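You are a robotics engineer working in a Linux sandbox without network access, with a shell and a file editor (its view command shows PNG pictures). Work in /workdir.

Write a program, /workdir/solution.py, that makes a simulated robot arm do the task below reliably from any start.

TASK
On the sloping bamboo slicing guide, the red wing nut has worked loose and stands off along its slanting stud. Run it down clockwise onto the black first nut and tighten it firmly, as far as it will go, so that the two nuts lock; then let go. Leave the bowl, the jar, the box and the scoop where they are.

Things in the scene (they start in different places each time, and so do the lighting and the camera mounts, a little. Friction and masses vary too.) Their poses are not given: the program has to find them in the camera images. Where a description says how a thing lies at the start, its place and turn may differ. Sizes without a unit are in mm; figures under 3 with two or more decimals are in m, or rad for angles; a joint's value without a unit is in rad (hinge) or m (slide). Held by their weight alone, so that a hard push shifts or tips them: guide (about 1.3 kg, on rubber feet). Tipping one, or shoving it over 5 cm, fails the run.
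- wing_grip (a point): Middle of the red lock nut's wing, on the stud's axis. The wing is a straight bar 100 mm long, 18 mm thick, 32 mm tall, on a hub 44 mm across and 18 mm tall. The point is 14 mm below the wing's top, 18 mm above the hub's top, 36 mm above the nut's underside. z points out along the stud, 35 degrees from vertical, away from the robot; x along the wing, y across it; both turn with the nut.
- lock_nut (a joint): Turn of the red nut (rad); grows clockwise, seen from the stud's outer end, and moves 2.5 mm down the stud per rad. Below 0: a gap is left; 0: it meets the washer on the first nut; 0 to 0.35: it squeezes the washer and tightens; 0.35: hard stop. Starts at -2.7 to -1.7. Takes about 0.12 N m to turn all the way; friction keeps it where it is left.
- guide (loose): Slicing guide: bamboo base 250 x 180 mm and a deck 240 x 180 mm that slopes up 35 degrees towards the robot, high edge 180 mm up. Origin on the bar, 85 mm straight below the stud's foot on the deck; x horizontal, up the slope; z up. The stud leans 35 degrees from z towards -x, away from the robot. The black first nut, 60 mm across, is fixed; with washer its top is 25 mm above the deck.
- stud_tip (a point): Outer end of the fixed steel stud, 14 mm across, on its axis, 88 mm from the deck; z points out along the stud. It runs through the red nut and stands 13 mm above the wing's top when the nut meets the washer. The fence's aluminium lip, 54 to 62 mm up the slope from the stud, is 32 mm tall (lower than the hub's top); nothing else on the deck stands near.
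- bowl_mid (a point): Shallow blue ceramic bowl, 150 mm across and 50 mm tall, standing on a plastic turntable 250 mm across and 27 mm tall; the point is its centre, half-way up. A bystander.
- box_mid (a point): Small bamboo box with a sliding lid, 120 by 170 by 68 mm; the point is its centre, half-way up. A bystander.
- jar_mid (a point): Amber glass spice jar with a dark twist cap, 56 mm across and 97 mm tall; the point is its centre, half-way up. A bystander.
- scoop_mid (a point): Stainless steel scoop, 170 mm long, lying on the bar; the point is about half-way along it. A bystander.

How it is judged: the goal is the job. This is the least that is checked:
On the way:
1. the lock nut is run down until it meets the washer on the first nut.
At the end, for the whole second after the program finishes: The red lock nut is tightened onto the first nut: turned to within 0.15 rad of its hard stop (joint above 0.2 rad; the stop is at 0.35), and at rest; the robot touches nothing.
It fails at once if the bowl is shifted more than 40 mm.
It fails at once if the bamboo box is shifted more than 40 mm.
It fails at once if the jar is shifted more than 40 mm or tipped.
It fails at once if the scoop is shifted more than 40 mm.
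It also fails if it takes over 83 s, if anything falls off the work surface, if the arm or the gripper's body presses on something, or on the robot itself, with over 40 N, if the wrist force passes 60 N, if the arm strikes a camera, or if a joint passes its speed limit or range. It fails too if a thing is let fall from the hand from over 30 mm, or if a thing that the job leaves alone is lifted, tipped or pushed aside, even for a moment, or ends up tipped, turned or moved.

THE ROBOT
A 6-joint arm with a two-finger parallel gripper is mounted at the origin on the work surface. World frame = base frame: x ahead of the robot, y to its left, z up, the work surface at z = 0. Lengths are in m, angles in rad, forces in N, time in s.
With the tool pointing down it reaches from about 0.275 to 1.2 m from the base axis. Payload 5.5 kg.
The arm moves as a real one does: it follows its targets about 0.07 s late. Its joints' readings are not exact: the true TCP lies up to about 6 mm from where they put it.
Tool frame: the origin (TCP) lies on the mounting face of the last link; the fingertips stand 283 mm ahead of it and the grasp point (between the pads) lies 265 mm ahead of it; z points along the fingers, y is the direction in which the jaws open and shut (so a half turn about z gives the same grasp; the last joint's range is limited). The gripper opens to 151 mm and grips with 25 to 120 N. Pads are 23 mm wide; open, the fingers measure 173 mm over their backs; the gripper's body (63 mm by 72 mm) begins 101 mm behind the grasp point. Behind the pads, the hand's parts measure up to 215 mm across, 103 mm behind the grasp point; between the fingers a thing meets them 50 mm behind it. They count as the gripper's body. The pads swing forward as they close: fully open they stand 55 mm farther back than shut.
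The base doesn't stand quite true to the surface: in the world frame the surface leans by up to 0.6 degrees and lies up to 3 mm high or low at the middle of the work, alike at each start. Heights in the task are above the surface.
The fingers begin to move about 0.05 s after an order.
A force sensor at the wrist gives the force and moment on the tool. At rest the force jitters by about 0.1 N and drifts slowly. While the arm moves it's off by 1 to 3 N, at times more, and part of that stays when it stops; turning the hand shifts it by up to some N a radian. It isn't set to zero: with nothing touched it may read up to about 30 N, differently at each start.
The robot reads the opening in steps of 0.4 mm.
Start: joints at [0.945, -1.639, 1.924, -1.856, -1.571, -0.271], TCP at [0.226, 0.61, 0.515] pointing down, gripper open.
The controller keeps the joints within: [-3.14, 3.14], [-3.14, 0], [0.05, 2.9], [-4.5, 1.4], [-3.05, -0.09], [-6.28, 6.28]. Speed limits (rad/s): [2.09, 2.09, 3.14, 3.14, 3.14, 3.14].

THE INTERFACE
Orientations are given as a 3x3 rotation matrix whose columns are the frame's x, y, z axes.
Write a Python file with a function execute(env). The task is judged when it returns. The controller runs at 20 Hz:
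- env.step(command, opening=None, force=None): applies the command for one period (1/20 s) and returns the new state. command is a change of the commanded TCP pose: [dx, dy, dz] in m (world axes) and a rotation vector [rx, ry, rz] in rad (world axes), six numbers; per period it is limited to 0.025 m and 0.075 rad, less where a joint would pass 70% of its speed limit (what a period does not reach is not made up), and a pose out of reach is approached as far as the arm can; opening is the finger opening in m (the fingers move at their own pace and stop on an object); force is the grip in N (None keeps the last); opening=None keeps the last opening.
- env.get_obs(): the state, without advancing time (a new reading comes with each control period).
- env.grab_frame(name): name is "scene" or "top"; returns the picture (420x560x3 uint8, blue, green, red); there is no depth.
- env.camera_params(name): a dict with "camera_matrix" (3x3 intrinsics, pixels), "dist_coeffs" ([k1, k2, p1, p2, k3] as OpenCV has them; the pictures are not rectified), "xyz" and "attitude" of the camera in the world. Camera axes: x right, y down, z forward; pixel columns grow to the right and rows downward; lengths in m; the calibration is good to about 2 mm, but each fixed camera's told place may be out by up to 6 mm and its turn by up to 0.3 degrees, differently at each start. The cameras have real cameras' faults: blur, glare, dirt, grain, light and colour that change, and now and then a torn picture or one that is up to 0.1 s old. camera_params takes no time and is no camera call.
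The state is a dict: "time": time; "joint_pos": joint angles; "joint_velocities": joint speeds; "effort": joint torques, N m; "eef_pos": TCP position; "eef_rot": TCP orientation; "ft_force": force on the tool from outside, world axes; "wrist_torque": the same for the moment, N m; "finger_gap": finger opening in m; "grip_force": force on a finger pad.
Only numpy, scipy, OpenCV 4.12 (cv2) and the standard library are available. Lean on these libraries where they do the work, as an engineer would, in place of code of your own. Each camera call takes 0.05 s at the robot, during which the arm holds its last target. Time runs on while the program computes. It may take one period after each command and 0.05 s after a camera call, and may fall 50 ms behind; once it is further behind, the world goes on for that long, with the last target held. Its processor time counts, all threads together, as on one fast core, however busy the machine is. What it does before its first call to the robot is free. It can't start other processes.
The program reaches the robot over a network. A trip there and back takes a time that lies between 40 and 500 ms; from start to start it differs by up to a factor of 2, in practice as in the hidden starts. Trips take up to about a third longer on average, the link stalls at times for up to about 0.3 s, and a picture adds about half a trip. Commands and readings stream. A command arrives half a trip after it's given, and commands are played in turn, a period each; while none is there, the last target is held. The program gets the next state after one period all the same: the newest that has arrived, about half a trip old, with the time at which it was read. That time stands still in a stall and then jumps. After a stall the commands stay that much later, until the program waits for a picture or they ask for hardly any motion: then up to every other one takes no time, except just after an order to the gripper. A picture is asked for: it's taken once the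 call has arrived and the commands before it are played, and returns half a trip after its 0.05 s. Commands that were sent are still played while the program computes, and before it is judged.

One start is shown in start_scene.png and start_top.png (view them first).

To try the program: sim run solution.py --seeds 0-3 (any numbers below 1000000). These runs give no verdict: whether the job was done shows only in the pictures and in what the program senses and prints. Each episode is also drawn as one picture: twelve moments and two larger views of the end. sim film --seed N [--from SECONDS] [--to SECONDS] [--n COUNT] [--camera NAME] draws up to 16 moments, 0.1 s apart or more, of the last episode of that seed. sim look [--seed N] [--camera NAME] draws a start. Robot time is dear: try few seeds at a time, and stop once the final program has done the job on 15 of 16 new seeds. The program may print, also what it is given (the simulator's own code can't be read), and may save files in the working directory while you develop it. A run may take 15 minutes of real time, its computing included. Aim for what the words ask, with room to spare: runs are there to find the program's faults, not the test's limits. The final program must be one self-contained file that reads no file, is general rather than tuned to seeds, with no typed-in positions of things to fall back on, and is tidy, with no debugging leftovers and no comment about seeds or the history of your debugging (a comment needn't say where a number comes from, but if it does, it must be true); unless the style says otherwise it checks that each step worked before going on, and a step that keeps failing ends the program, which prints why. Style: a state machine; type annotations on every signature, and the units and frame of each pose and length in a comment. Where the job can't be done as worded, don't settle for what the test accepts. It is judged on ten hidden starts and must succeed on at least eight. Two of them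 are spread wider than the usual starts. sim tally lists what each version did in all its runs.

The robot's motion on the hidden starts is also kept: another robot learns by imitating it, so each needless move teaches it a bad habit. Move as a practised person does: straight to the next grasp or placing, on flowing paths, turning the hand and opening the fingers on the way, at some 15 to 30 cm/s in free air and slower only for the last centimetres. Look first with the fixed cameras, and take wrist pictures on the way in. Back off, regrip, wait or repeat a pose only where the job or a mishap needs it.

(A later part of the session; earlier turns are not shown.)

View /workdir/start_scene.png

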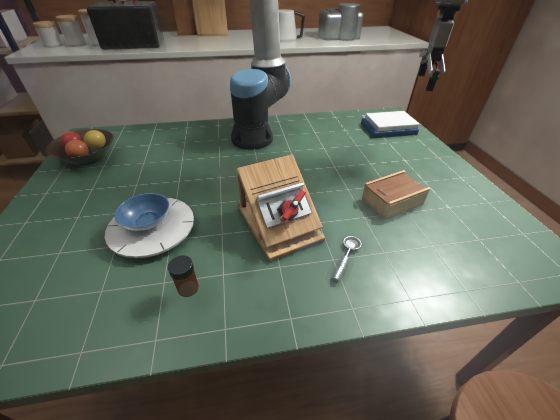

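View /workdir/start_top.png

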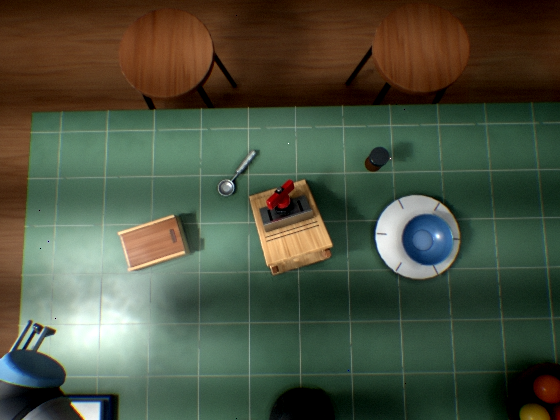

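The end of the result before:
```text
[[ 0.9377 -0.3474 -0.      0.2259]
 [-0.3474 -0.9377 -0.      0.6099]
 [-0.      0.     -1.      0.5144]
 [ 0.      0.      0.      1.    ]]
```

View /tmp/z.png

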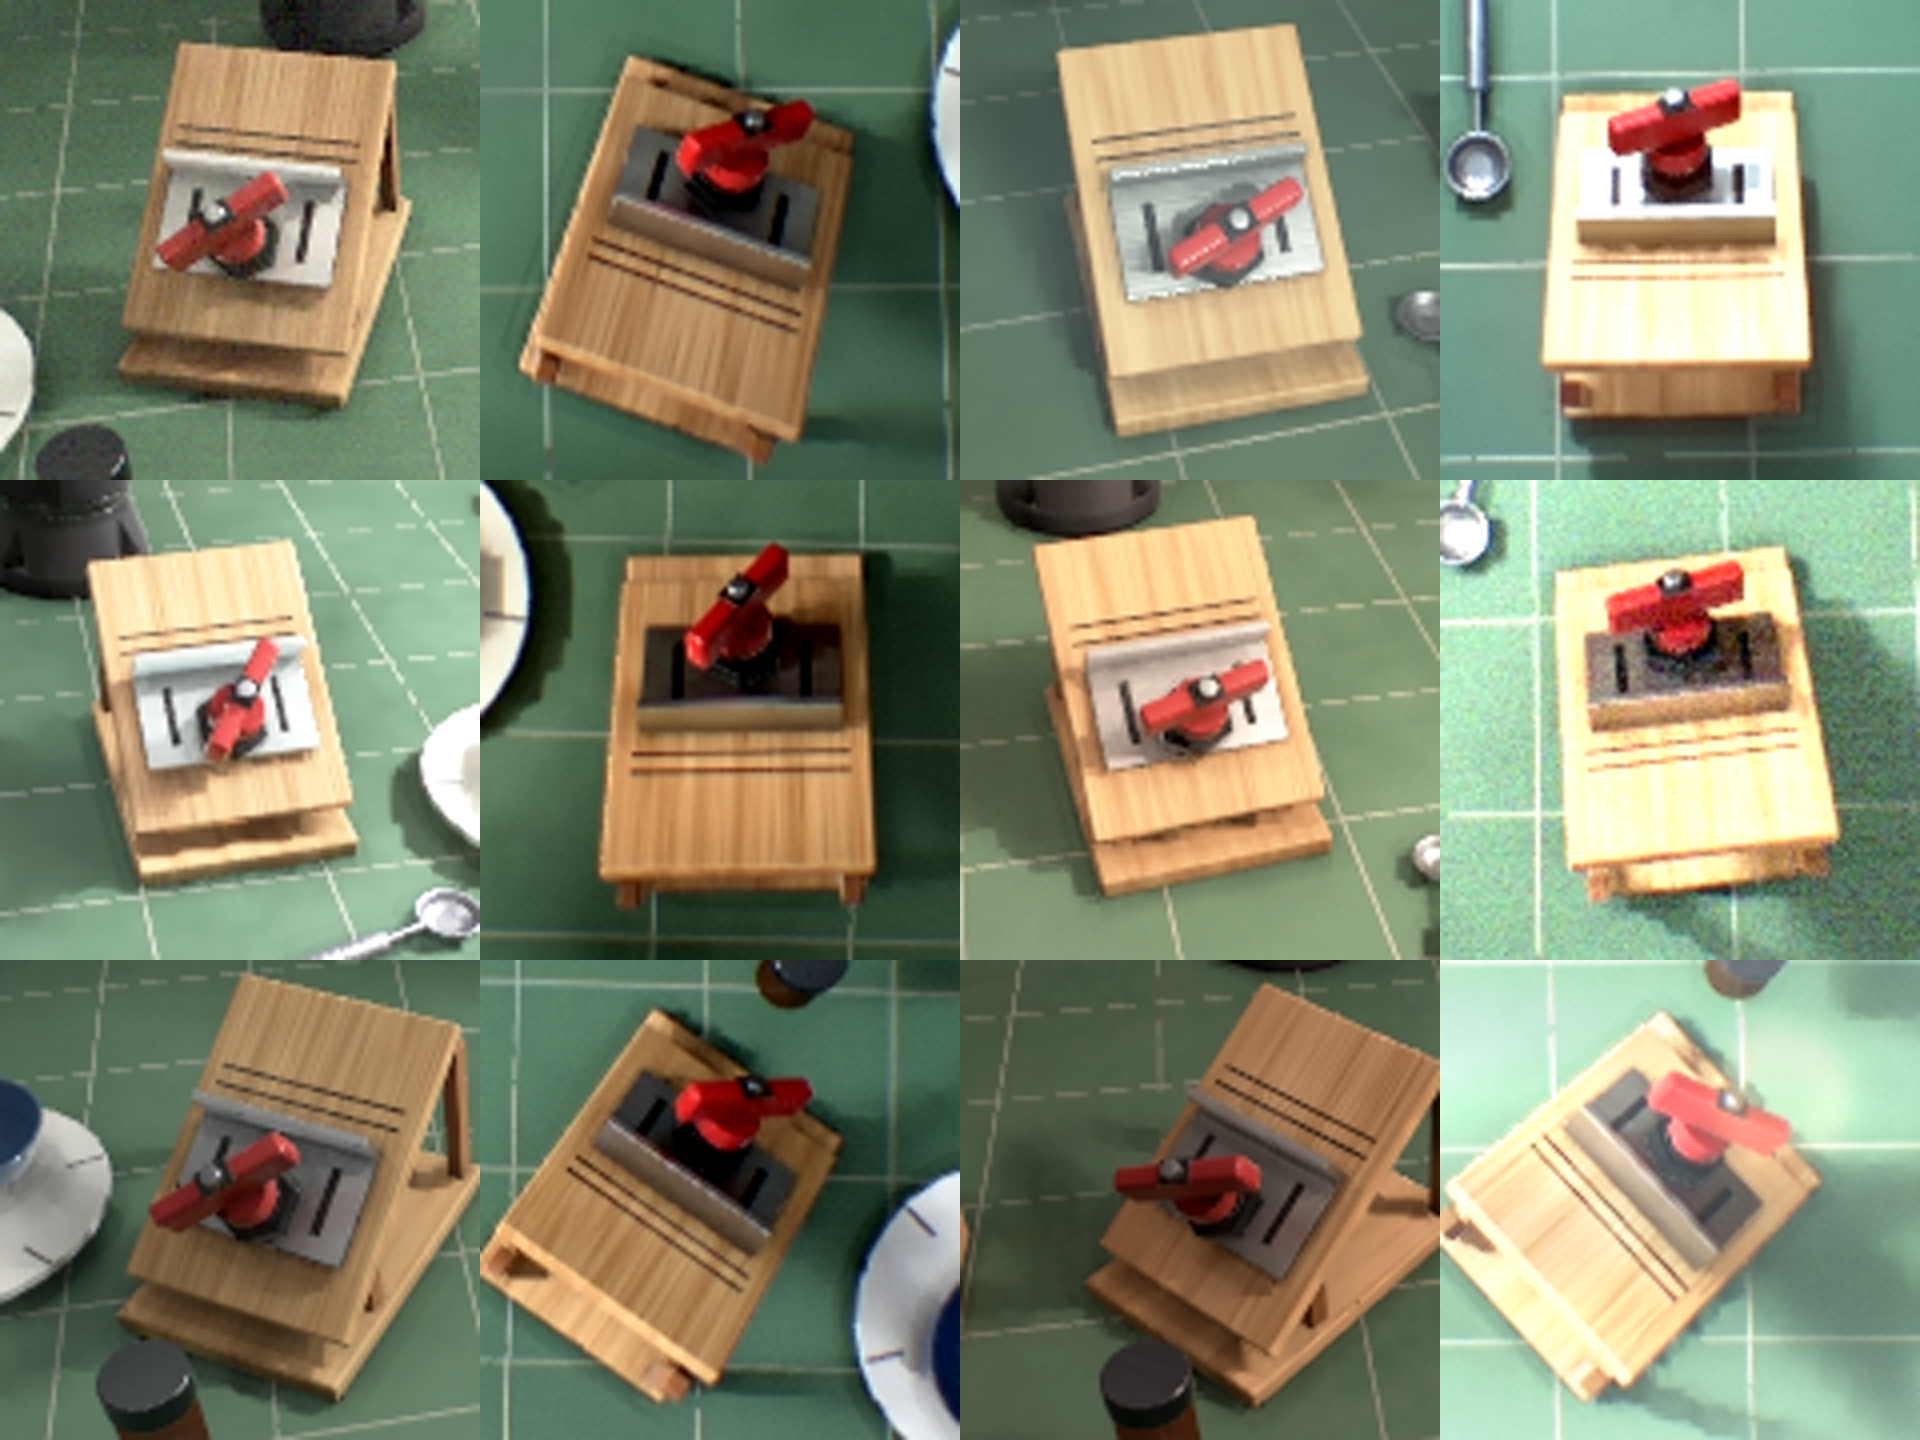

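```bash
cd /workdir; cat > vis.py <<'E'
from __future__ import annotations

from dataclasses import dataclass
from enum import Enum, auto
from itertools import product
from typing import Any, Callable

import cv2
import numpy as np
from scipy.ndimage import map_coordinates
from scipy.optimize import least_squares
from scipy.spatial.transform import Rotation

Array = np.ndarray

# ---------------------------------------------------------------- the guide and the nut
# Guide frame: origin on the table below the stud's foot, x level and up the slope, z up.
# Deck frame: origin at the stud's foot, x up the slope, z out along the stud.
# Nut frame: origin at the nut's underside, x along the wing, z out along the stud.
SLOPE = np.radians(35.0)                  # rad, deck against the level
STUD_FOOT = np.array([0.0, 0.0, 0.085])   # m, guide frame
WASHER_TOP = 0.025                        # m, deck frame z
LEAD = 0.0025                             # m down the stud per rad of the nut
WING_GRIP = 0.036                         # m, nut frame z
WING_THICKNESS = 0.018                    # m
TURN_START = (-2.7, -1.7)                 # rad, range of the loose nut's turn
TURN_STOP = 0.35                          # rad, the nut's hard stop


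def box(x: tuple[float, float], y: tuple[float, float], z: tuple[float, float]) -> Array:
    """Corners (8x3, m) of a box with the given extents (m) in some frame."""
    return np.array(list(product(x, y, z)))


BASE = box((-0.085, 0.165), (-0.09, 0.09), (0.003, 0.018))        # m, guide frame
DECK = box((-0.075, 0.165), (-0.09, 0.09), (-0.012, 0.0))         # m, deck frame
WING = box((-0.05, 0.05), (-0.009, 0.009), (0.018, 0.05))         # m, nut frame
HUB = np.array([(0.022 * np.cos(a), 0.022 * np.sin(a), z)         # m, nut frame
                for a in np.linspace(0, 2 * np.pi, 16, endpoint=False) for z in (0.0, 0.018)])


def rot_z(angle: float) -> Array:
    """Rotation matrix for a turn (rad) about z."""
    c, s = np.cos(angle), np.sin(angle)
    return np.array([[c, -s, 0.0], [s, c, 0.0], [0.0, 0.0, 1.0]])


DECK_TILT = Rotation.from_rotvec([0.0, -SLOPE, 0.0]).as_matrix()  # deck frame in the guide frame


@dataclass
class Guide:
    """Where the guide stands and how far its nut is turned."""
    origin: Array   # m, world
    yaw: float      # rad, guide x from world x, about world z
    turn: float     # rad, the lock_nut joint; the wing lies along the slope at 0

    def deck_pose(self) -> tuple[Array, Array]:
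        """Origin (m) and orientation of the deck frame in the world."""
        return self.origin + STUD_FOOT, rot_z(self.yaw) @ DECK_TILT

    def nut_pose(self) -> tuple[Array, Array]:
        """Origin (m) and orientation of the nut frame in the world."""
        foot, rot = self.deck_pose()
        return foot + rot[:, 2] * (WASHER_TOP - LEAD * self.turn), rot @ rot_z(-self.turn)

    def parts(self) -> list[Array]:
        """Corner points (m, world) of the convex parts: base, deck, hub, wing."""
        foot, deck = self.deck_pose()
        seat, nut = self.nut_pose()
        return [self.origin + BASE @ rot_z(self.yaw).T, foot + DECK @ deck.T,
                seat + HUB @ nut.T, seat + WING @ nut.T]


# ---------------------------------------------------------------- seeing
WOOD_PARTS, RED_PARTS = (0, 1), (2, 3)    # indices into Guide.parts()
RED_CENTRE = np.array([0.0, 0.0, 0.058])  # m, deck frame: middle of the loose nut's red bulk
CAMERA_SIGMA = 0.004                      # m, doubt in a camera's told pose, as seen at the guide
HEIGHT_SIGMA = 0.002                      # m, doubt in the table's height


class View:
    """One fixed camera's picture, as maps of how wooden and how red each pixel is."""

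    def __init__(self, picture: Array, params: dict[str, Any]) -> None:
        self.matrix = np.asarray(params["camera_matrix"], float)
        self.distortion = np.asarray(params["dist_coeffs"], float)
        self.place = np.asarray(params["xyz"], float)          # m, world
        self.attitude = np.asarray(params["attitude"], float)  # camera frame in the world
        blue, green, red = cv2.split(cv2.GaussianBlur(picture.astype(np.float32), (0, 0), 0.7))
        light = cv2.GaussianBlur((blue + green + red) / 3, (0, 0), 6.0) + 20.0
        self.wood = (red - green) / light
        self.red = (red - 2 * green + blue) / light
        self.red = np.minimum(self.red, 2 * (red - green) / light).clip(0.0)

    def project(self, points: Array) -> Array:
        """Pixels (Nx2) of points (Nx3, m, world)."""
        local = (points - self.place) @ self.attitude
        x, y = local[:, 0] / local[:, 2], local[:, 1] / local[:, 2]
        k1, k2, p1, p2, k3 = self.distortion
        r2 = x * x + y * y
        radial = 1 + r2 * (k1 + r2 * (k2 + r2 * k3))
        bent = np.stack([x * radial + 2 * p1 * x * y + p2 * (r2 + 2 * x * x),
                         y * radial + 2 * p2 * x * y + p1 * (r2 + 2 * y * y)], axis=1)
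        return bent @ self.matrix[:2, :2].T + self.matrix[:2, 2]

    def red_spots(self, height: float) -> list[Array]:
        """The reddest spots, as points (m, world) on the level plane at height (m, world z)."""
        score = cv2.GaussianBlur(self.red, (0, 0), 6.0)
        spots = []
        for _ in range(3):
            pixel = cv2.minMaxLoc(score)[3]
            cv2.circle(score, pixel, 30, 0.0, -1)
            flat = cv2.undistortPoints(np.array([[pixel]], float), self.matrix, self.distortion)
            ray = self.attitude @ np.append(flat.ravel(), 1.0)
            if ray[2] < -0.1:
                spots.append(self.place + ray * (height - self.place[2]) / ray[2])
        return spots


def sample(image: Array, pixels: Array) -> Array:
    """Interpolated values of a map at pixels (...x2)."""
    return map_coordinates(image, [pixels[..., 1], pixels[..., 0]], order=1, mode="nearest")


@dataclass
class Outline:
    """Points on the outline of some parts in one view, each between two of the parts' corners."""
    first: Array    # index of the one corner in the stacked Guide.parts()
    second: Array   # index of the other
    share: Array    # how far from the one to the other
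    normal: Array   # outward unit normal in the picture

    def pixels(self, corners: Array) -> Array:
        """The points (Nx2, pixels), given the pixels of all corners."""
        return corners[self.first] + self.share[:, None] * (corners[self.second] - corners[self.first])


def outline(view: View, parts: list[Array], chosen: tuple[int, ...], spacing: float) -> Outline:
    """Points, spacing pixels apart, where the chosen parts border on nothing of their own colour."""
    corners = view.project(np.vstack(parts))
    starts = np.cumsum([0] + [len(part) for part in parts])
    hulls = [starts[i] + cv2.convexHull(corners[starts[i]:starts[i + 1]].astype(np.float32),
                                        returnPoints=False).ravel() for i in range(len(parts))]
    sides = [corners[np.roll(hull, -1)] - corners[hull] for hull in hulls]
    lengths = [np.linalg.norm(side, axis=1) + 1e-9 for side in sides]
    normals = [side[:, ::-1] * [1, -1] / length[:, None] for side, length in zip(sides, lengths)]
    found = []
    for i in chosen:
        ends = np.cumsum(lengths[i])
        along = np.arange(spacing / 2, ends[-1], spacing)
        k = np.searchsorted(ends, along)
        share = 1 - (ends[k] - along) / lengths[i][k]
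        points = corners[hulls[i][k]] + share[:, None] * sides[i][k]
        free = np.ones(len(k), bool)
        for j in set(chosen + RED_PARTS) - {i}:
            beyond = points @ normals[j].T - np.sum(corners[hulls[j]] * normals[j], axis=1)
            free &= beyond.max(axis=1) > 1.0
        found.append((hulls[i][k][free], np.roll(hulls[i], -1)[k][free], share[free], normals[i][k][free]))
    return Outline(*(np.concatenate(column) for column in zip(*found)))


def contrast(views: list[View], guide: Guide, chosen: tuple[int, ...], reach: float) -> float:
    """How well an outline fits: the fall of its colour from reach pixels inside to as far outside."""
    parts, total = guide.parts(), 0.0
    for view in views:
        line = outline(view, parts, chosen, 4.0)
        points = line.pixels(view.project(np.vstack(parts)))
        image = view.wood if chosen == WOOD_PARTS else view.red
        fall = sample(image, points - reach * line.normal) - sample(image, points + reach * line.normal)
        total += float(np.mean(np.tanh(fall / 0.4)))
    return total / len(views)


def guess_guide(views: list[View]) -> Guide:
    """A rough pose: the red spot, yaw and turn that best explain the outlines."""
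    centre = STUD_FOOT + DECK_TILT @ RED_CENTRE   # m, guide frame

    def under(spot: Array, yaw: float) -> Guide:
        return Guide(spot - rot_z(yaw) @ centre, yaw, float(np.mean(TURN_START)))

    spots = [spot for view in views for spot in view.red_spots(centre[2])]   # m, world
    spots = [spot for spot in spots if 0.25 < np.hypot(*spot[:2]) < 1.2]
    guesses = [under(spot, yaw) for spot in spots for yaw in np.pi + np.radians(np.arange(-80, 81, 8))]
    best = max(guesses, key=lambda guide: contrast(views, guide, WOOD_PARTS, 5.0))
    turns = np.arange(TURN_START[0] - 0.6, TURN_START[1] + 0.7, 0.15)
    return max((Guide(best.origin, best.yaw, turn) for turn in turns),
               key=lambda guide: contrast(views, guide, RED_PARTS, 3.0))


def find_edges(image: Array, points: Array, normals: Array, reach: float) -> tuple[Array, Array]:
    """Pixels of the steepest fall within reach (pixels) of each point, and a weight for each."""
    offsets = np.arange(-reach - 0.75, reach + 0.76, 0.25)
    profile = sample(image, points[:, None] + offsets[None, :, None] * normals[:, None])
    fall = profile[:, :-6] - profile[:, 6:]
    peak = fall.max(axis=1)
    crest = (fall - 0.7 * peak[:, None]).clip(0.0) + 1e-9
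    shift = crest @ offsets[3:-3] / crest.sum(axis=1)
    return points + shift[:, None] * normals, (peak / max(np.median(peak), 0.03)).clip(0.0, 1.0)


def fit_guide(views: list[View], guide: Guide) -> tuple[Guide, float]:
    """Refine a pose on the outlines; also returns the share of the worst outline that fits."""
    # Unknowns: origin (m, world), yaw and turn (rad), then each camera's error (m, world).
    x = np.r_[guide.origin, guide.yaw, guide.turn, np.zeros(3 * len(views))]

    def corners(x: Array) -> list[Array]:
        points = np.vstack(Guide(x[:3], x[3], x[4]).parts())
        return [view.project(points + error) for view, error in zip(views, x[5:].reshape(-1, 3))]

    def misses(x: Array) -> list[Array]:
        seen = corners(x)
        return [np.sum((line.pixels(seen[i]) - edges) * line.normal, axis=1) for i, line, edges, _ in matches]

    def residuals(x: Array) -> Array:
        miss = np.concatenate([m * match[3] for m, match in zip(misses(x), matches)])
        robust = np.sign(miss) * np.sqrt(np.log1p((4 * miss / reach) ** 2)) * reach / 4
        return np.r_[robust, x[2] / HEIGHT_SIGMA, x[5:] / CAMERA_SIGMA]

    for reach in (7.0, 5.0, 3.0, 2.0, 2.0):   # pixels
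        parts, matches = Guide(x[:3], x[3], x[4]).parts(), []
        for i, (view, seen) in enumerate(zip(views, corners(x))):
            for chosen, image, spacing in ((WOOD_PARTS, view.wood, 2.0), (RED_PARTS, view.red, 1.0)):
                line = outline(view, parts, chosen, spacing)
                matches.append((i, line, *find_edges(image, line.pixels(seen), line.normal, reach)))
        x = least_squares(residuals, x, x_scale="jac", max_nfev=4).x
    fit_guide.dbg = (x, matches, misses(x), corners(x))
    return Guide(x[:3], x[3], x[4]), min(float(np.mean(np.abs(m) < 1.0)) for m in misses(x))
E
cat > tv.py <<'E'
import pickle,glob,cv2,numpy as np,time,sys
import vis as V
rows=[]
for f in sorted(glob.glob('data/g*.pkl')):
    d=pickle.load(open(f,'rb'))
    for k in (2,1,0):
        t=time.process_time()
        vs=[V.View(d['img'][n][k],d['cam'][n]) for n in('scene','top')]
        g0=V.guess_guide(vs);t1=time.process_time();g,s=V.fit_guide(vs,g0)
        x,ms,mi,co=V.fit_guide.dbg
        print(f[-7:-4],(g.origin*1e3).round(1),round(np.degrees(g.yaw),1),round(g.turn,3),'| d0',((g0.origin-g.origin)*1e3).round(0),round(np.degrees(g0.yaw-g.yaw)),round(g0.turn-g.turn,2),'| cam',(x[5:]*1e3).round(1),[round(float(np.mean(abs(m)<1)),2) for m in mi],'%.2f %.2f'%(t1-t,time.process_time()-t1))
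    r=[]
    for i,n in enumerate(('scene','top')):
        c=co[i][:16].mean(0).astype(int)-60
        im=cv2.resize(d['img'][n][0][c[1]:c[1]+120,c[0]:c[0]+120],None,fx=4,fy=4,interpolation=cv2.INTER_CUBIC)
        for j,l,e,w in ms:
            if j==i:
                for p in l.pixels(co[i]): cv2.circle(im,tuple(((p-c+.5)*4).astype(int)),1,(255,255,0),-1)
        r.append(im)
    rows.append(np.hstack(r))
cv2.imwrite('/tmp/z.png',np.vstack([np.hstack([rows[i],rows[j]]) for i,j in((0,1),(8,9),(10,11))]))
E
OMP_NUM_THREADS=1 python3 tv.py
```

View /tmp/z.png

```text
000 [ 495.6 -117.5    2. ] 159.8 -2.368 | d0 [-5.  6. -2.] 4 0.12 | cam [-3.4 -1.5  1.5  3.4  1.5  6.3] [0.9, 0.76, 0.94, 0.52] 0.10 0.06
000 [ 495.5 -117.6    1.9] 159.8 -2.365 | d0 [-0.  3. -2.] 4 0.12 | cam [-3.4 -1.5  1.2  3.4  1.5  6.3] [0.91, 0.69, 0.94, 0.52] 0.10 0.06
000 [ 495.9 -117.7    2. ] 159.7 -2.363 | d0 [-5.  6. -2.] 4 0.11 | cam [-3.  -1.6  1.5  3.   1.6  6.3] [0.92, 0.76, 0.94, 0.51] 0.09 0.06
001 [ 6.222e+02  5.960e+01 -3.000e-01] 180.0 -2.01 | d0 [-6.  6.  0.] 0 -0.09 | cam [ 2.2 -4.6 -8.4 -2.2  4.6  7.3] [1.0, 0.68, 0.72, 0.45] 0.10 0.06
001 [ 6.223e+02  5.960e+01 -3.000e-01] 179.9 -2.011 | d0 [-6.  6.  0.] 0 -0.09 | cam [ 2.3 -4.7 -8.2 -2.3  4.7  7. ] [1.0, 0.68, 0.71, 0.43] 0.10 0.06
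001 [ 6.222e+02  5.970e+01 -3.000e-01] 180.0 -2.01 | d0 [-6.  6.  0.] 0 -0.09 | cam [ 2.2 -4.7 -8.4 -2.2  4.7  7.3] [1.0, 0.68, 0.7, 0.44] 0.10 0.07
002 [535.5  71.5   0.9] 180.2 -1.763 | d0 [-5.  1. -1.] 0 -0.04 | cam [-3.1  0.9 -5.4  3.1 -0.9  9.1] [1.0, 0.49, 0.96, 0.43] 0.13 0.07
002 [535.5  71.3   0.9] 180.1 -1.774 | d0 [-5.  2. -1.] 0 -0.03 | cam [-3.2  1.  -5.6  3.2 -1.   9.2] [1.0, 0.5, 0.94, 0.5] 0.12 0.06
002 [535.5  71.2   0.8] 180.1 -1.794 | d0 [-5.  2. -1.] 0 -0.01 | cam [-3.1  1.  -5.4  3.1 -1.   8.7] [1.0, 0.53, 0.94, 0.46] 0.12 0.06
003 [ 5.209e+02 -8.470e+01 -1.000e-01] 161.5 -2.146 | d0 [-10.   7.   0.] 2 0.05 | cam [-0.1  2.5 -4.8  0.1 -2.5  4.3] [0.95, 0.8, 0.75, 0.55] 0.09 0.07
003 [520.9 -84.7  -0. ] 161.5 -2.146 | d0 [-10.   7.   0.] 3 0.05 | cam [-0.1  2.5 -4.7  0.1 -2.5  4.5] [0.95, 0.8, 0.8, 0.55] 0.09 0.06
003 [521.  -84.7  -0. ] 161.5 -2.149 | d0 [-10.   7.   0.] 3 0.05 | cam [-0.1  2.5 -4.6  0.1 -2.5  4.5] [0.95, 0.8, 0.77, 0.52] 0.09 0.07
004 [533.5  17.7   0.9] 155.9 -1.829 | d0 [-7.  5. -1.] 0 0.03 | cam [ 0.2 -1.6 -4.5 -0.2  1.6  8. ] [0.97, 0.69, 0.92, 0.44] 0.11 0.06
004 [533.2  17.9   0.9] 155.9 -1.831 | d0 [-7.  5. -1.] 0 0.03 | cam [-0.1 -1.4 -4.6  0.1  1.4  8.1] [0.99, 0.62, 0.91, 0.45] 0.11 0.06
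004 [533.   17.8   0.9] 155.8 -1.831 | d0 [-6.  5. -1.] 0 0.03 | cam [-0.2 -1.4 -4.6  0.2  1.4  8.1] [0.98, 0.6, 0.92, 0.44] 0.11 0.06
005 [479.7  13.9   0.6] 170.5 -2.264 | d0 [-7.  9. -1.] 2 0.01 | cam [-0.6 -0.3 -0.9  0.6  0.3  3.5] [1.0, 0.66, 0.91, 0.53] 0.08 0.06
005 [479.7  13.9   0.6] 170.5 -2.266 | d0 [-7.  6. -1.] 2 0.02 | cam [-0.8 -0.3 -1.   0.8  0.3  3.5] [1.0, 0.66, 0.91, 0.53] 0.08 0.06
005 [479.6  13.9   0.7] 170.4 -2.268 | d0 [-7.  9. -1.] 2 0.02 | cam [-0.7 -0.3 -1.   0.7  0.3  3.7] [1.0, 0.66, 0.91, 0.51] 0.08 0.06
006 [ 4.971e+02 -5.400e+00 -1.000e-01] 169.4 -2.196 | d0 [-8.  2.  0.] 3 0.1 | cam [ 0.7  0.8 -4.  -0.7 -0.8  3.6] [0.96, 0.58, 0.8, 0.49] 0.09 0.07
006 [496.5  -5.6   0. ] 169.3 -2.219 | d0 [-8.  3. -0.] 3 0.12 | cam [ 0.3  1.  -4.2 -0.3 -1.   4.3] [0.94, 0.55, 0.89, 0.5] 0.09 0.07
006 [497.3  -5.7  -0. ] 169.3 -2.17 | d0 [-9.  6.  0.] 3 0.07 | cam [ 0.9  1.  -4.3 -0.9 -1.   4.2] [0.93, 0.79, 0.86, 0.53] 0.12 0.06
007 [519.8  48.2   0.7] 157.3 -2.201 | d0 [-7.  5. -1.] -1 -0.05 | cam [ 0.   2.5 -3.2 -0.  -2.5  5.9] [0.99, 0.8, 0.93, 0.45] 0.09 0.07
007 [519.8  48.2   0.7] 157.3 -2.2 | d0 [-7.  5. -1.] -1 -0.05 | cam [ 0.1  2.4 -3.2 -0.1 -2.4  5.9] [0.99, 0.8, 0.93, 0.45] 0.08 0.06
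007 [519.8  48.2   0.7] 157.3 -2.2 | d0 [-7.  5. -1.] -1 -0.05 | cam [ 0.   2.5 -3.2 -0.  -2.5  5.8] [0.99, 0.76, 0.93, 0.43] 0.09 0.07
008 [ 4.862e+02  8.630e+01 -2.000e-01] 182.3 -2.53 | d0 [37. -9.  0.] -2 -0.17 | cam [ 2.4  1.1 -7.6 -2.4 -1.1  6.7] [0.97, 0.83, 0.92, 0.54] 0.07 0.06
008 [ 4.862e+02  8.640e+01 -2.000e-01] 182.3 -2.535 | d0 [37. -9.  0.] -2 -0.17 | cam [ 2.4  1.  -7.6 -2.4 -1.   6.8] [0.97, 0.83, 0.92, 0.51] 0.07 0.06
008 [ 4.861e+02  8.640e+01 -2.000e-01] 182.3 -2.532 | d0 [37. -9.  0.] -2 -0.17 | cam [ 2.4  1.  -7.6 -2.4 -1.   6.7] [0.97, 0.83, 0.92, 0.55] 0.07 0.06
009 [540.6  37.6   0.9] 185.2 -1.838 | d0 [-2. -1. -1.] 3 0.04 | cam [-4.8  0.9 -2.7  4.8 -0.9  6.3] [0.99, 0.49, 0.59, 0.44] 0.10 0.06
009 [539.9  37.9   1.3] 185.2 -1.842 | d0 [-1. -2. -1.] 3 0.19 | cam [-4.3  0.7 -3.1  4.3 -0.7  8.2] [1.0, 0.48, 0.63, 0.42] 0.10 0.06
009 [540.4  38.2   1.4] 185.2 -1.866 | d0 [-4. -2. -1.] 3 0.07 | cam [-4.6  0.3 -3.   4.6 -0.3  8.7] [0.99, 0.49, 0.65, 0.38] 0.10 0.07
010 [ 5.870e+02 -1.334e+02 -1.000e-01] 146.4 -2.404 | d0 [-4. 10.  0.] 2 0.0 | cam [-0.1  1.4 -5.5  0.1 -1.4  5. ] [0.94, 0.57, 0.95, 0.49] 0.11 0.06
010 [ 5.870e+02 -1.334e+02 -1.000e-01] 146.3 -2.404 | d0 [-4. 10.  0.] 2 0.0 | cam [-0.1  1.4 -5.5  0.1 -1.4  5.2] [0.95, 0.54, 0.95, 0.5] 0.12 0.06
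010 [ 5.870e+02 -1.334e+02 -1.000e-01] 146.4 -2.41 | d0 [-4. 10.  0.] 2 0.01 | cam [-0.2  1.4 -5.6  0.2 -1.4  5.3] [0.96, 0.61, 0.95, 0.53] 0.11 0.06
011 [ 5.557e+02 -8.620e+01  4.000e-01] 132.3 -2.082 | d0 [-0. 11. -0.] 8 -0.02 | cam [ 1.2 -2.1 -5.1 -1.2  2.1  6.8] [0.88, 0.56, 0.66, 0.49] 0.11 0.06
011 [ 5.556e+02 -8.600e+01  3.000e-01] 132.4 -2.084 | d0 [ 0. 11. -0.] 0 -0.17 | cam [ 1.1 -2.2 -5.2 -1.1  2.2  6.6] [0.89, 0.56, 0.64, 0.44] 0.11 0.06
011 [ 5.555e+02 -8.610e+01  3.000e-01] 132.4 -2.081 | d0 [-3. 11. -0.] 8 -0.02 | cam [ 1.1 -2.1 -5.2 -1.1  2.1  6.3] [0.88, 0.58, 0.59, 0.43] 0.11 0.06
```

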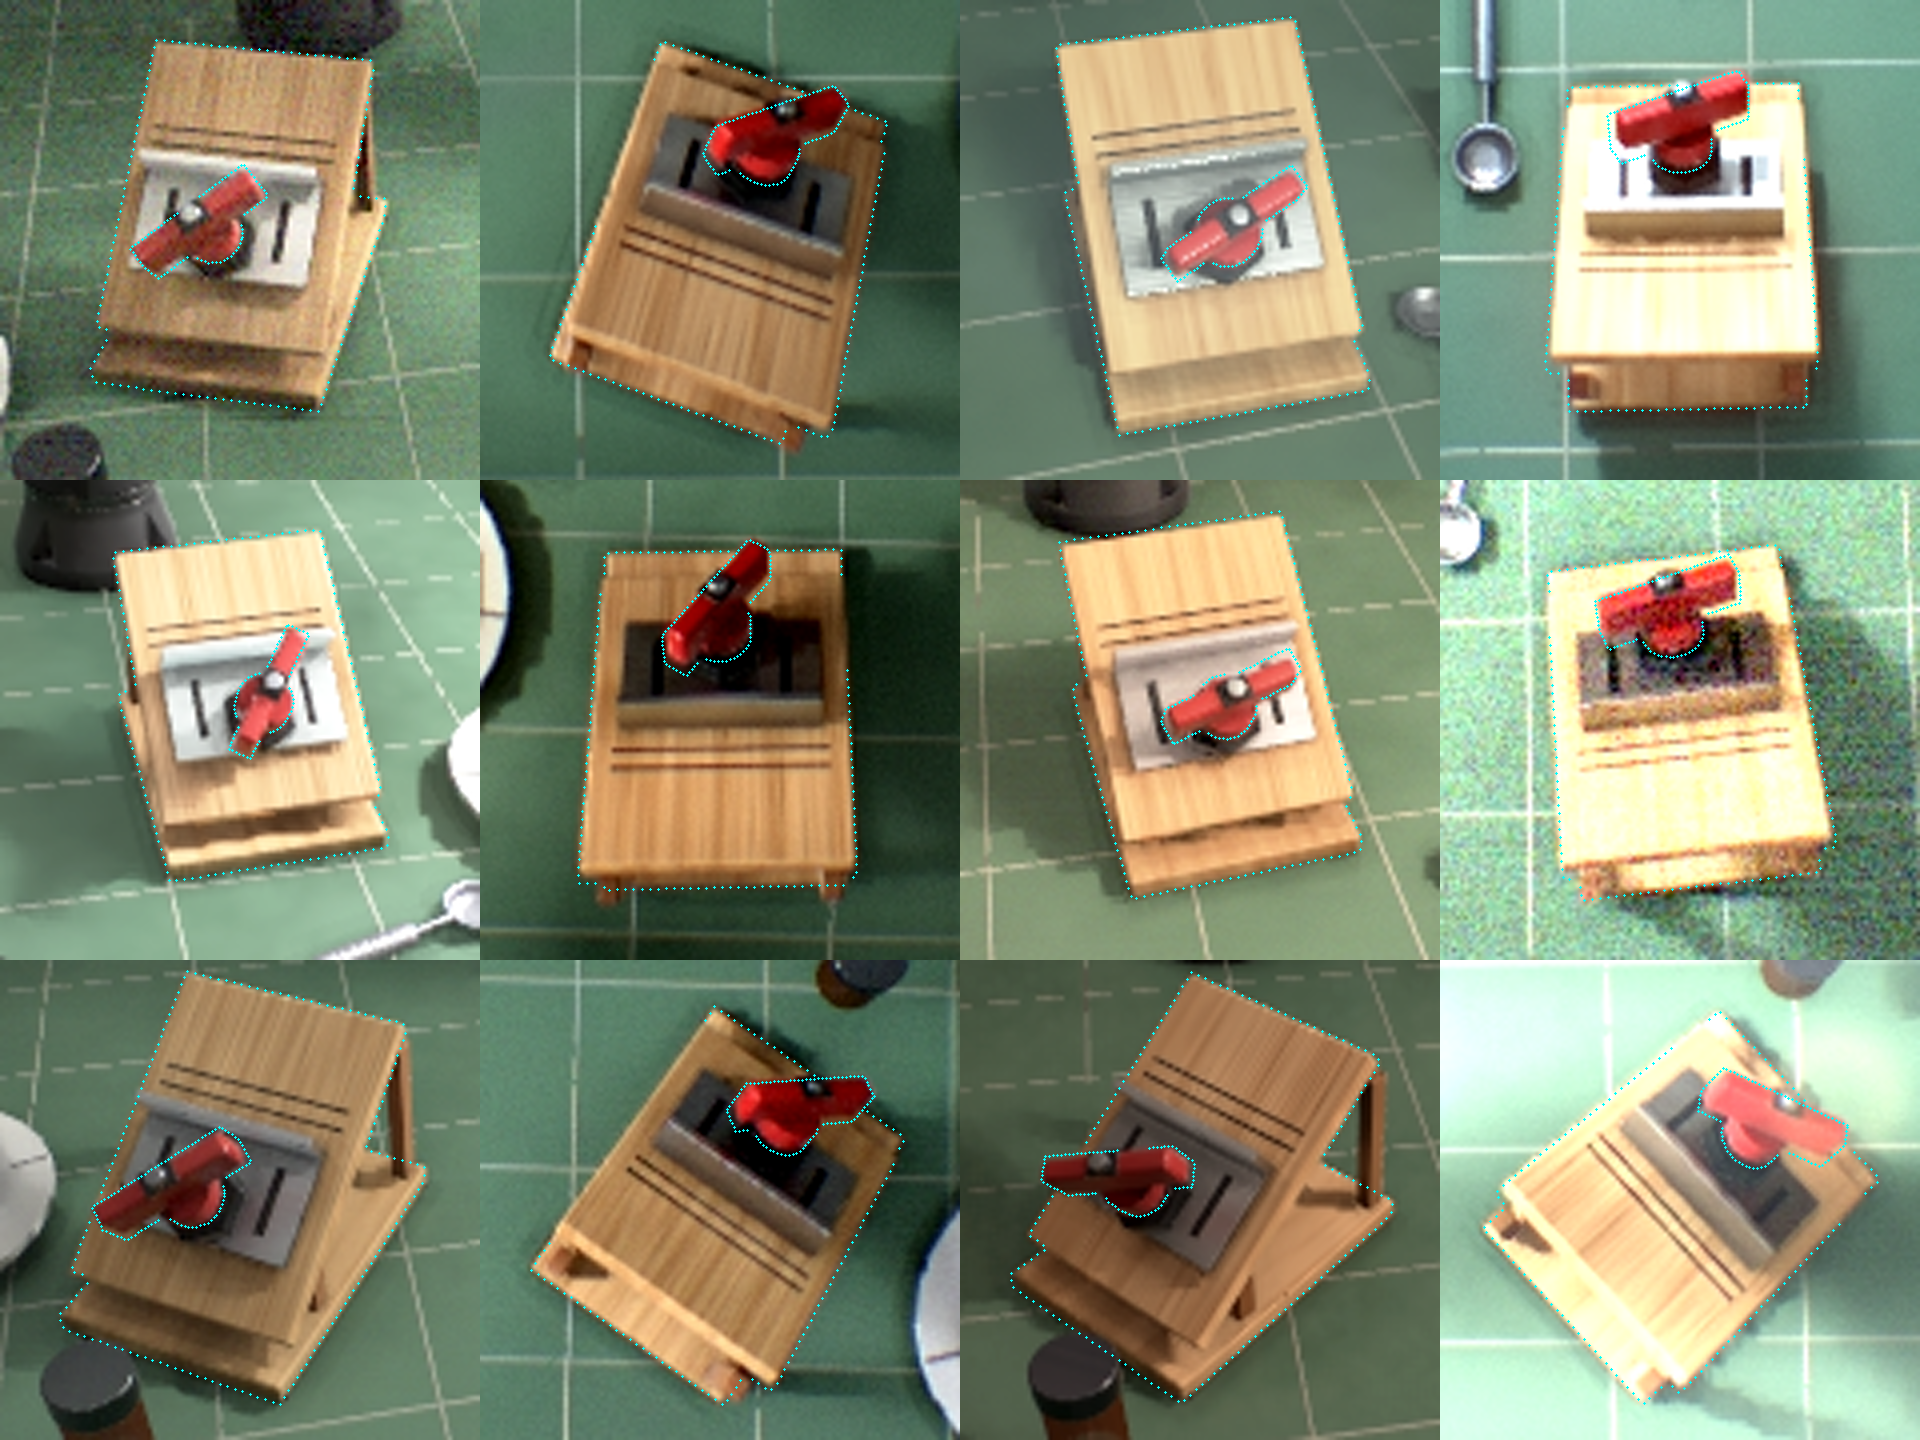

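```bash
cd /workdir; python3 - <<'E'
s=open('vis.py').read()
s=s.replace("""    # Unknowns: origin (m, world), yaw and turn (rad), then each camera's error (m, world).
    x = np.r_[guide.origin, guide.yaw, guide.turn, np.zeros(3 * len(views))]
""","""    # Unknowns: origin (m, world), yaw and turn (rad), then for each view the camera's error
    # (m, world) and how far its wooden and its red outline are swollen by blur (pixels).
    x = np.r_[guide.origin, guide.yaw, guide.turn, np.zeros(5 * len(views))]
    sigmas = np.tile([CAMERA_SIGMA] * 3 + [SWELL_SIGMA] * 2, len(views))
""")
s=s.replace("[view.project(points + error) for view, error in zip(views, x[5:].reshape(-1, 3))]","[view.project(points + own[:3]) for view, own in zip(views, x[5:].reshape(-1, 5))]")
s=s.replace("""        seen = corners(x)
        return [np.sum((line.pixels(seen[i]) - edges) * line.normal, axis=1) for i, line, edges, _ in matches]
""","""        seen, swells = corners(x), x[5:].reshape(-1, 5)[:, 3:].ravel()
        return [np.sum((line.pixels(seen[i]) - edges) * line.normal, axis=1) + swell
                for (i, line, edges, _), swell in zip(matches, swells)]
""")
s=s.replace("x[5:] / CAMERA_SIGMA]","x[5:] / sigmas]")
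s=s.replace("HEIGHT_SIGMA = 0.002","SWELL_SIGMA = 0.3                         # pixels, doubt in where a blurred edge lies\nHEIGHT_SIGMA = 0.002")
open('vis.py','w').write(s)
E
cat > cal.py <<'E'
import pickle,glob,cv2,numpy as np
import vis as V
from scipy.optimize import least_squares
def setm(p):
    p=p/1e3
    V.BASE=V.box((p[0],p[0]+.25),(-.09,.09),(p[1],p[2]))
    V.DECK=V.box((p[3],p[3]+.24),(-.09,.09),(-p[4],0))
    V.WING=np.vstack([V.box((-.05,.05),(-p[8],p[8]),(p[5],p[6])),V.box((-p[7],p[7]),(-.009,.009),(p[9],p[10]))])
p=np.array([-85,3,18,-75,12,28,46,46,6,24,50.])
D=[]
setm(p)
for f in sorted(glob.glob('data/g*.pkl')):
    d=pickle.load(open(f,'rb'))
    vs=[V.View(np.mean(d['img'][n],0),d['cam'][n]) for n in('scene','top')]
    D.append([vs,V.guess_guide(vs)])
for it in range(4):
    M=[]
    for e in D:
        e[1],_=V.fit_guide(e[0],e[1]); M.append(V.fit_guide.dbg[:2])
    def res(z):
        setm(z[:11]);out=[(z[:11]-p)/5]
        for (vs,_),(_,ms),x in zip(D,M,z[11:].reshape(len(D),-1)):
            P=np.vstack(V.Guide(x[:3],x[3],x[4]).parts());o=x[5:].reshape(2,5)
            co=[v.project(P+o[i,:3]) for i,v in enumerate(vs)]
            for (i,l,e,w),s in zip(ms,o[:,3:].ravel()):
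                m=(np.sum((l.pixels(co[i])-e)*l.normal,1)+s)*w
                out.append(np.sign(m)*np.sqrt(np.log1p((2*m)**2))/2)
            out+=[[x[2]/.002],(o/[.004,.004,.004,.3,.3]).ravel()]
        return np.concatenate(out)
    r=least_squares(res,np.r_[p,np.concatenate([m[0] for m in M])],x_scale='jac',max_nfev=6)
    p=r.x[:11];setm(p);print(p.round(1),r.cost)
np.set_printoptions(suppress=True,linewidth=200,precision=2)
X=r.x[11:].reshape(len(D),-1)*([1e3]*3+[57.3,1]+([1e3]*3+[1,1])*2);print(X,X.mean(0))
E
OMP_NUM_THREADS=1 python3 cal.py
```

```text
[-80.6   0.2  17.3 -76.9  14.1  22.9  44.6  45.1   4.3  22.6  45. ] 187.09321260124193
[-80.3  -0.1  17.6 -77.   14.9  21.9  44.6  45.2   3.6  22.4  44.5] 188.08478833904564
[-80.3  -0.1  17.6 -77.   15.   21.7  44.7  45.3   3.3  22.4  44.5] 189.52709096770334
[-80.3  -0.1  17.6 -77.   15.1  21.7  44.7  45.4   3.2  22.4  44.4] 189.2964689440574
[[ 499.55 -118.6     1.71  159.68   -2.32   -3.27   -0.83    4.95   -0.09   -0.14    3.27    0.83    1.89    0.26   -0.1 ]
 [ 627.89   57.93   -0.05  179.92   -1.98    2.18   -4.53   -3.52   -0.03   -0.35   -2.18    4.53    3.32    0.79   -0.25]
 [ 540.82   70.86    0.69  180.15   -1.79   -2.38    0.46   -0.25   -0.19   -0.46    2.38   -0.46    3.02    0.49   -0.16]
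 [ 524.72  -84.64    0.46  161.48   -2.12    0.24    2.24   -1.01   -0.11   -0.23   -0.24   -2.24    2.86    0.49   -0.07]
 [ 537.07   16.59    0.42  155.88   -1.84   -0.28   -0.99   -0.7    -0.01   -0.28    0.28    0.99    2.38    0.41   -0.11]
 [ 482.83   13.58    0.28  170.54   -2.21   -1.63    0.05    1.16    0.09   -0.31    1.63   -0.05   -0.05    0.16   -0.07]
 [ 499.63   -5.94    0.31  169.33   -2.16    0.02    1.16   -1.59   -0.01   -0.35   -0.02   -1.16    2.84    0.22   -0.04]
 [ 522.3    47.47    0.33  157.34   -2.19   -1.37    3.06    0.01   -0.02   -0.21    1.37   -3.07    1.33    0.27   -0.  ]
 [ 489.99   86.21   -0.55  182.22   -2.51    1.95    0.6    -4.24   -0.06   -0.26   -1.95   -0.6     2.03    0.36   -0.13]
 [ 545.21   38.54    1.03  185.26   -1.8    -3.92   -0.41    1.71   -0.13   -0.53    3.92    0.4     2.4     0.74   -0.34]
 [ 591.82 -134.8     0.44  145.97   -2.38    0.89    2.46    0.28   -0.24   -0.13   -0.89   -2.45    1.49    0.32   -0.13]
 [ 559.01  -87.29    0.75  132.29   -2.11    1.68   -1.49   -0.75   -0.23   -0.23   -1.68    1.49    3.75    0.63    0.04]] [535.07  -8.34   0.49 165.    -2.12  -0.49   0.15  -0.33  -0.09  -0.29   0.49  -0.15   2.27   0.43  -0.11]
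```

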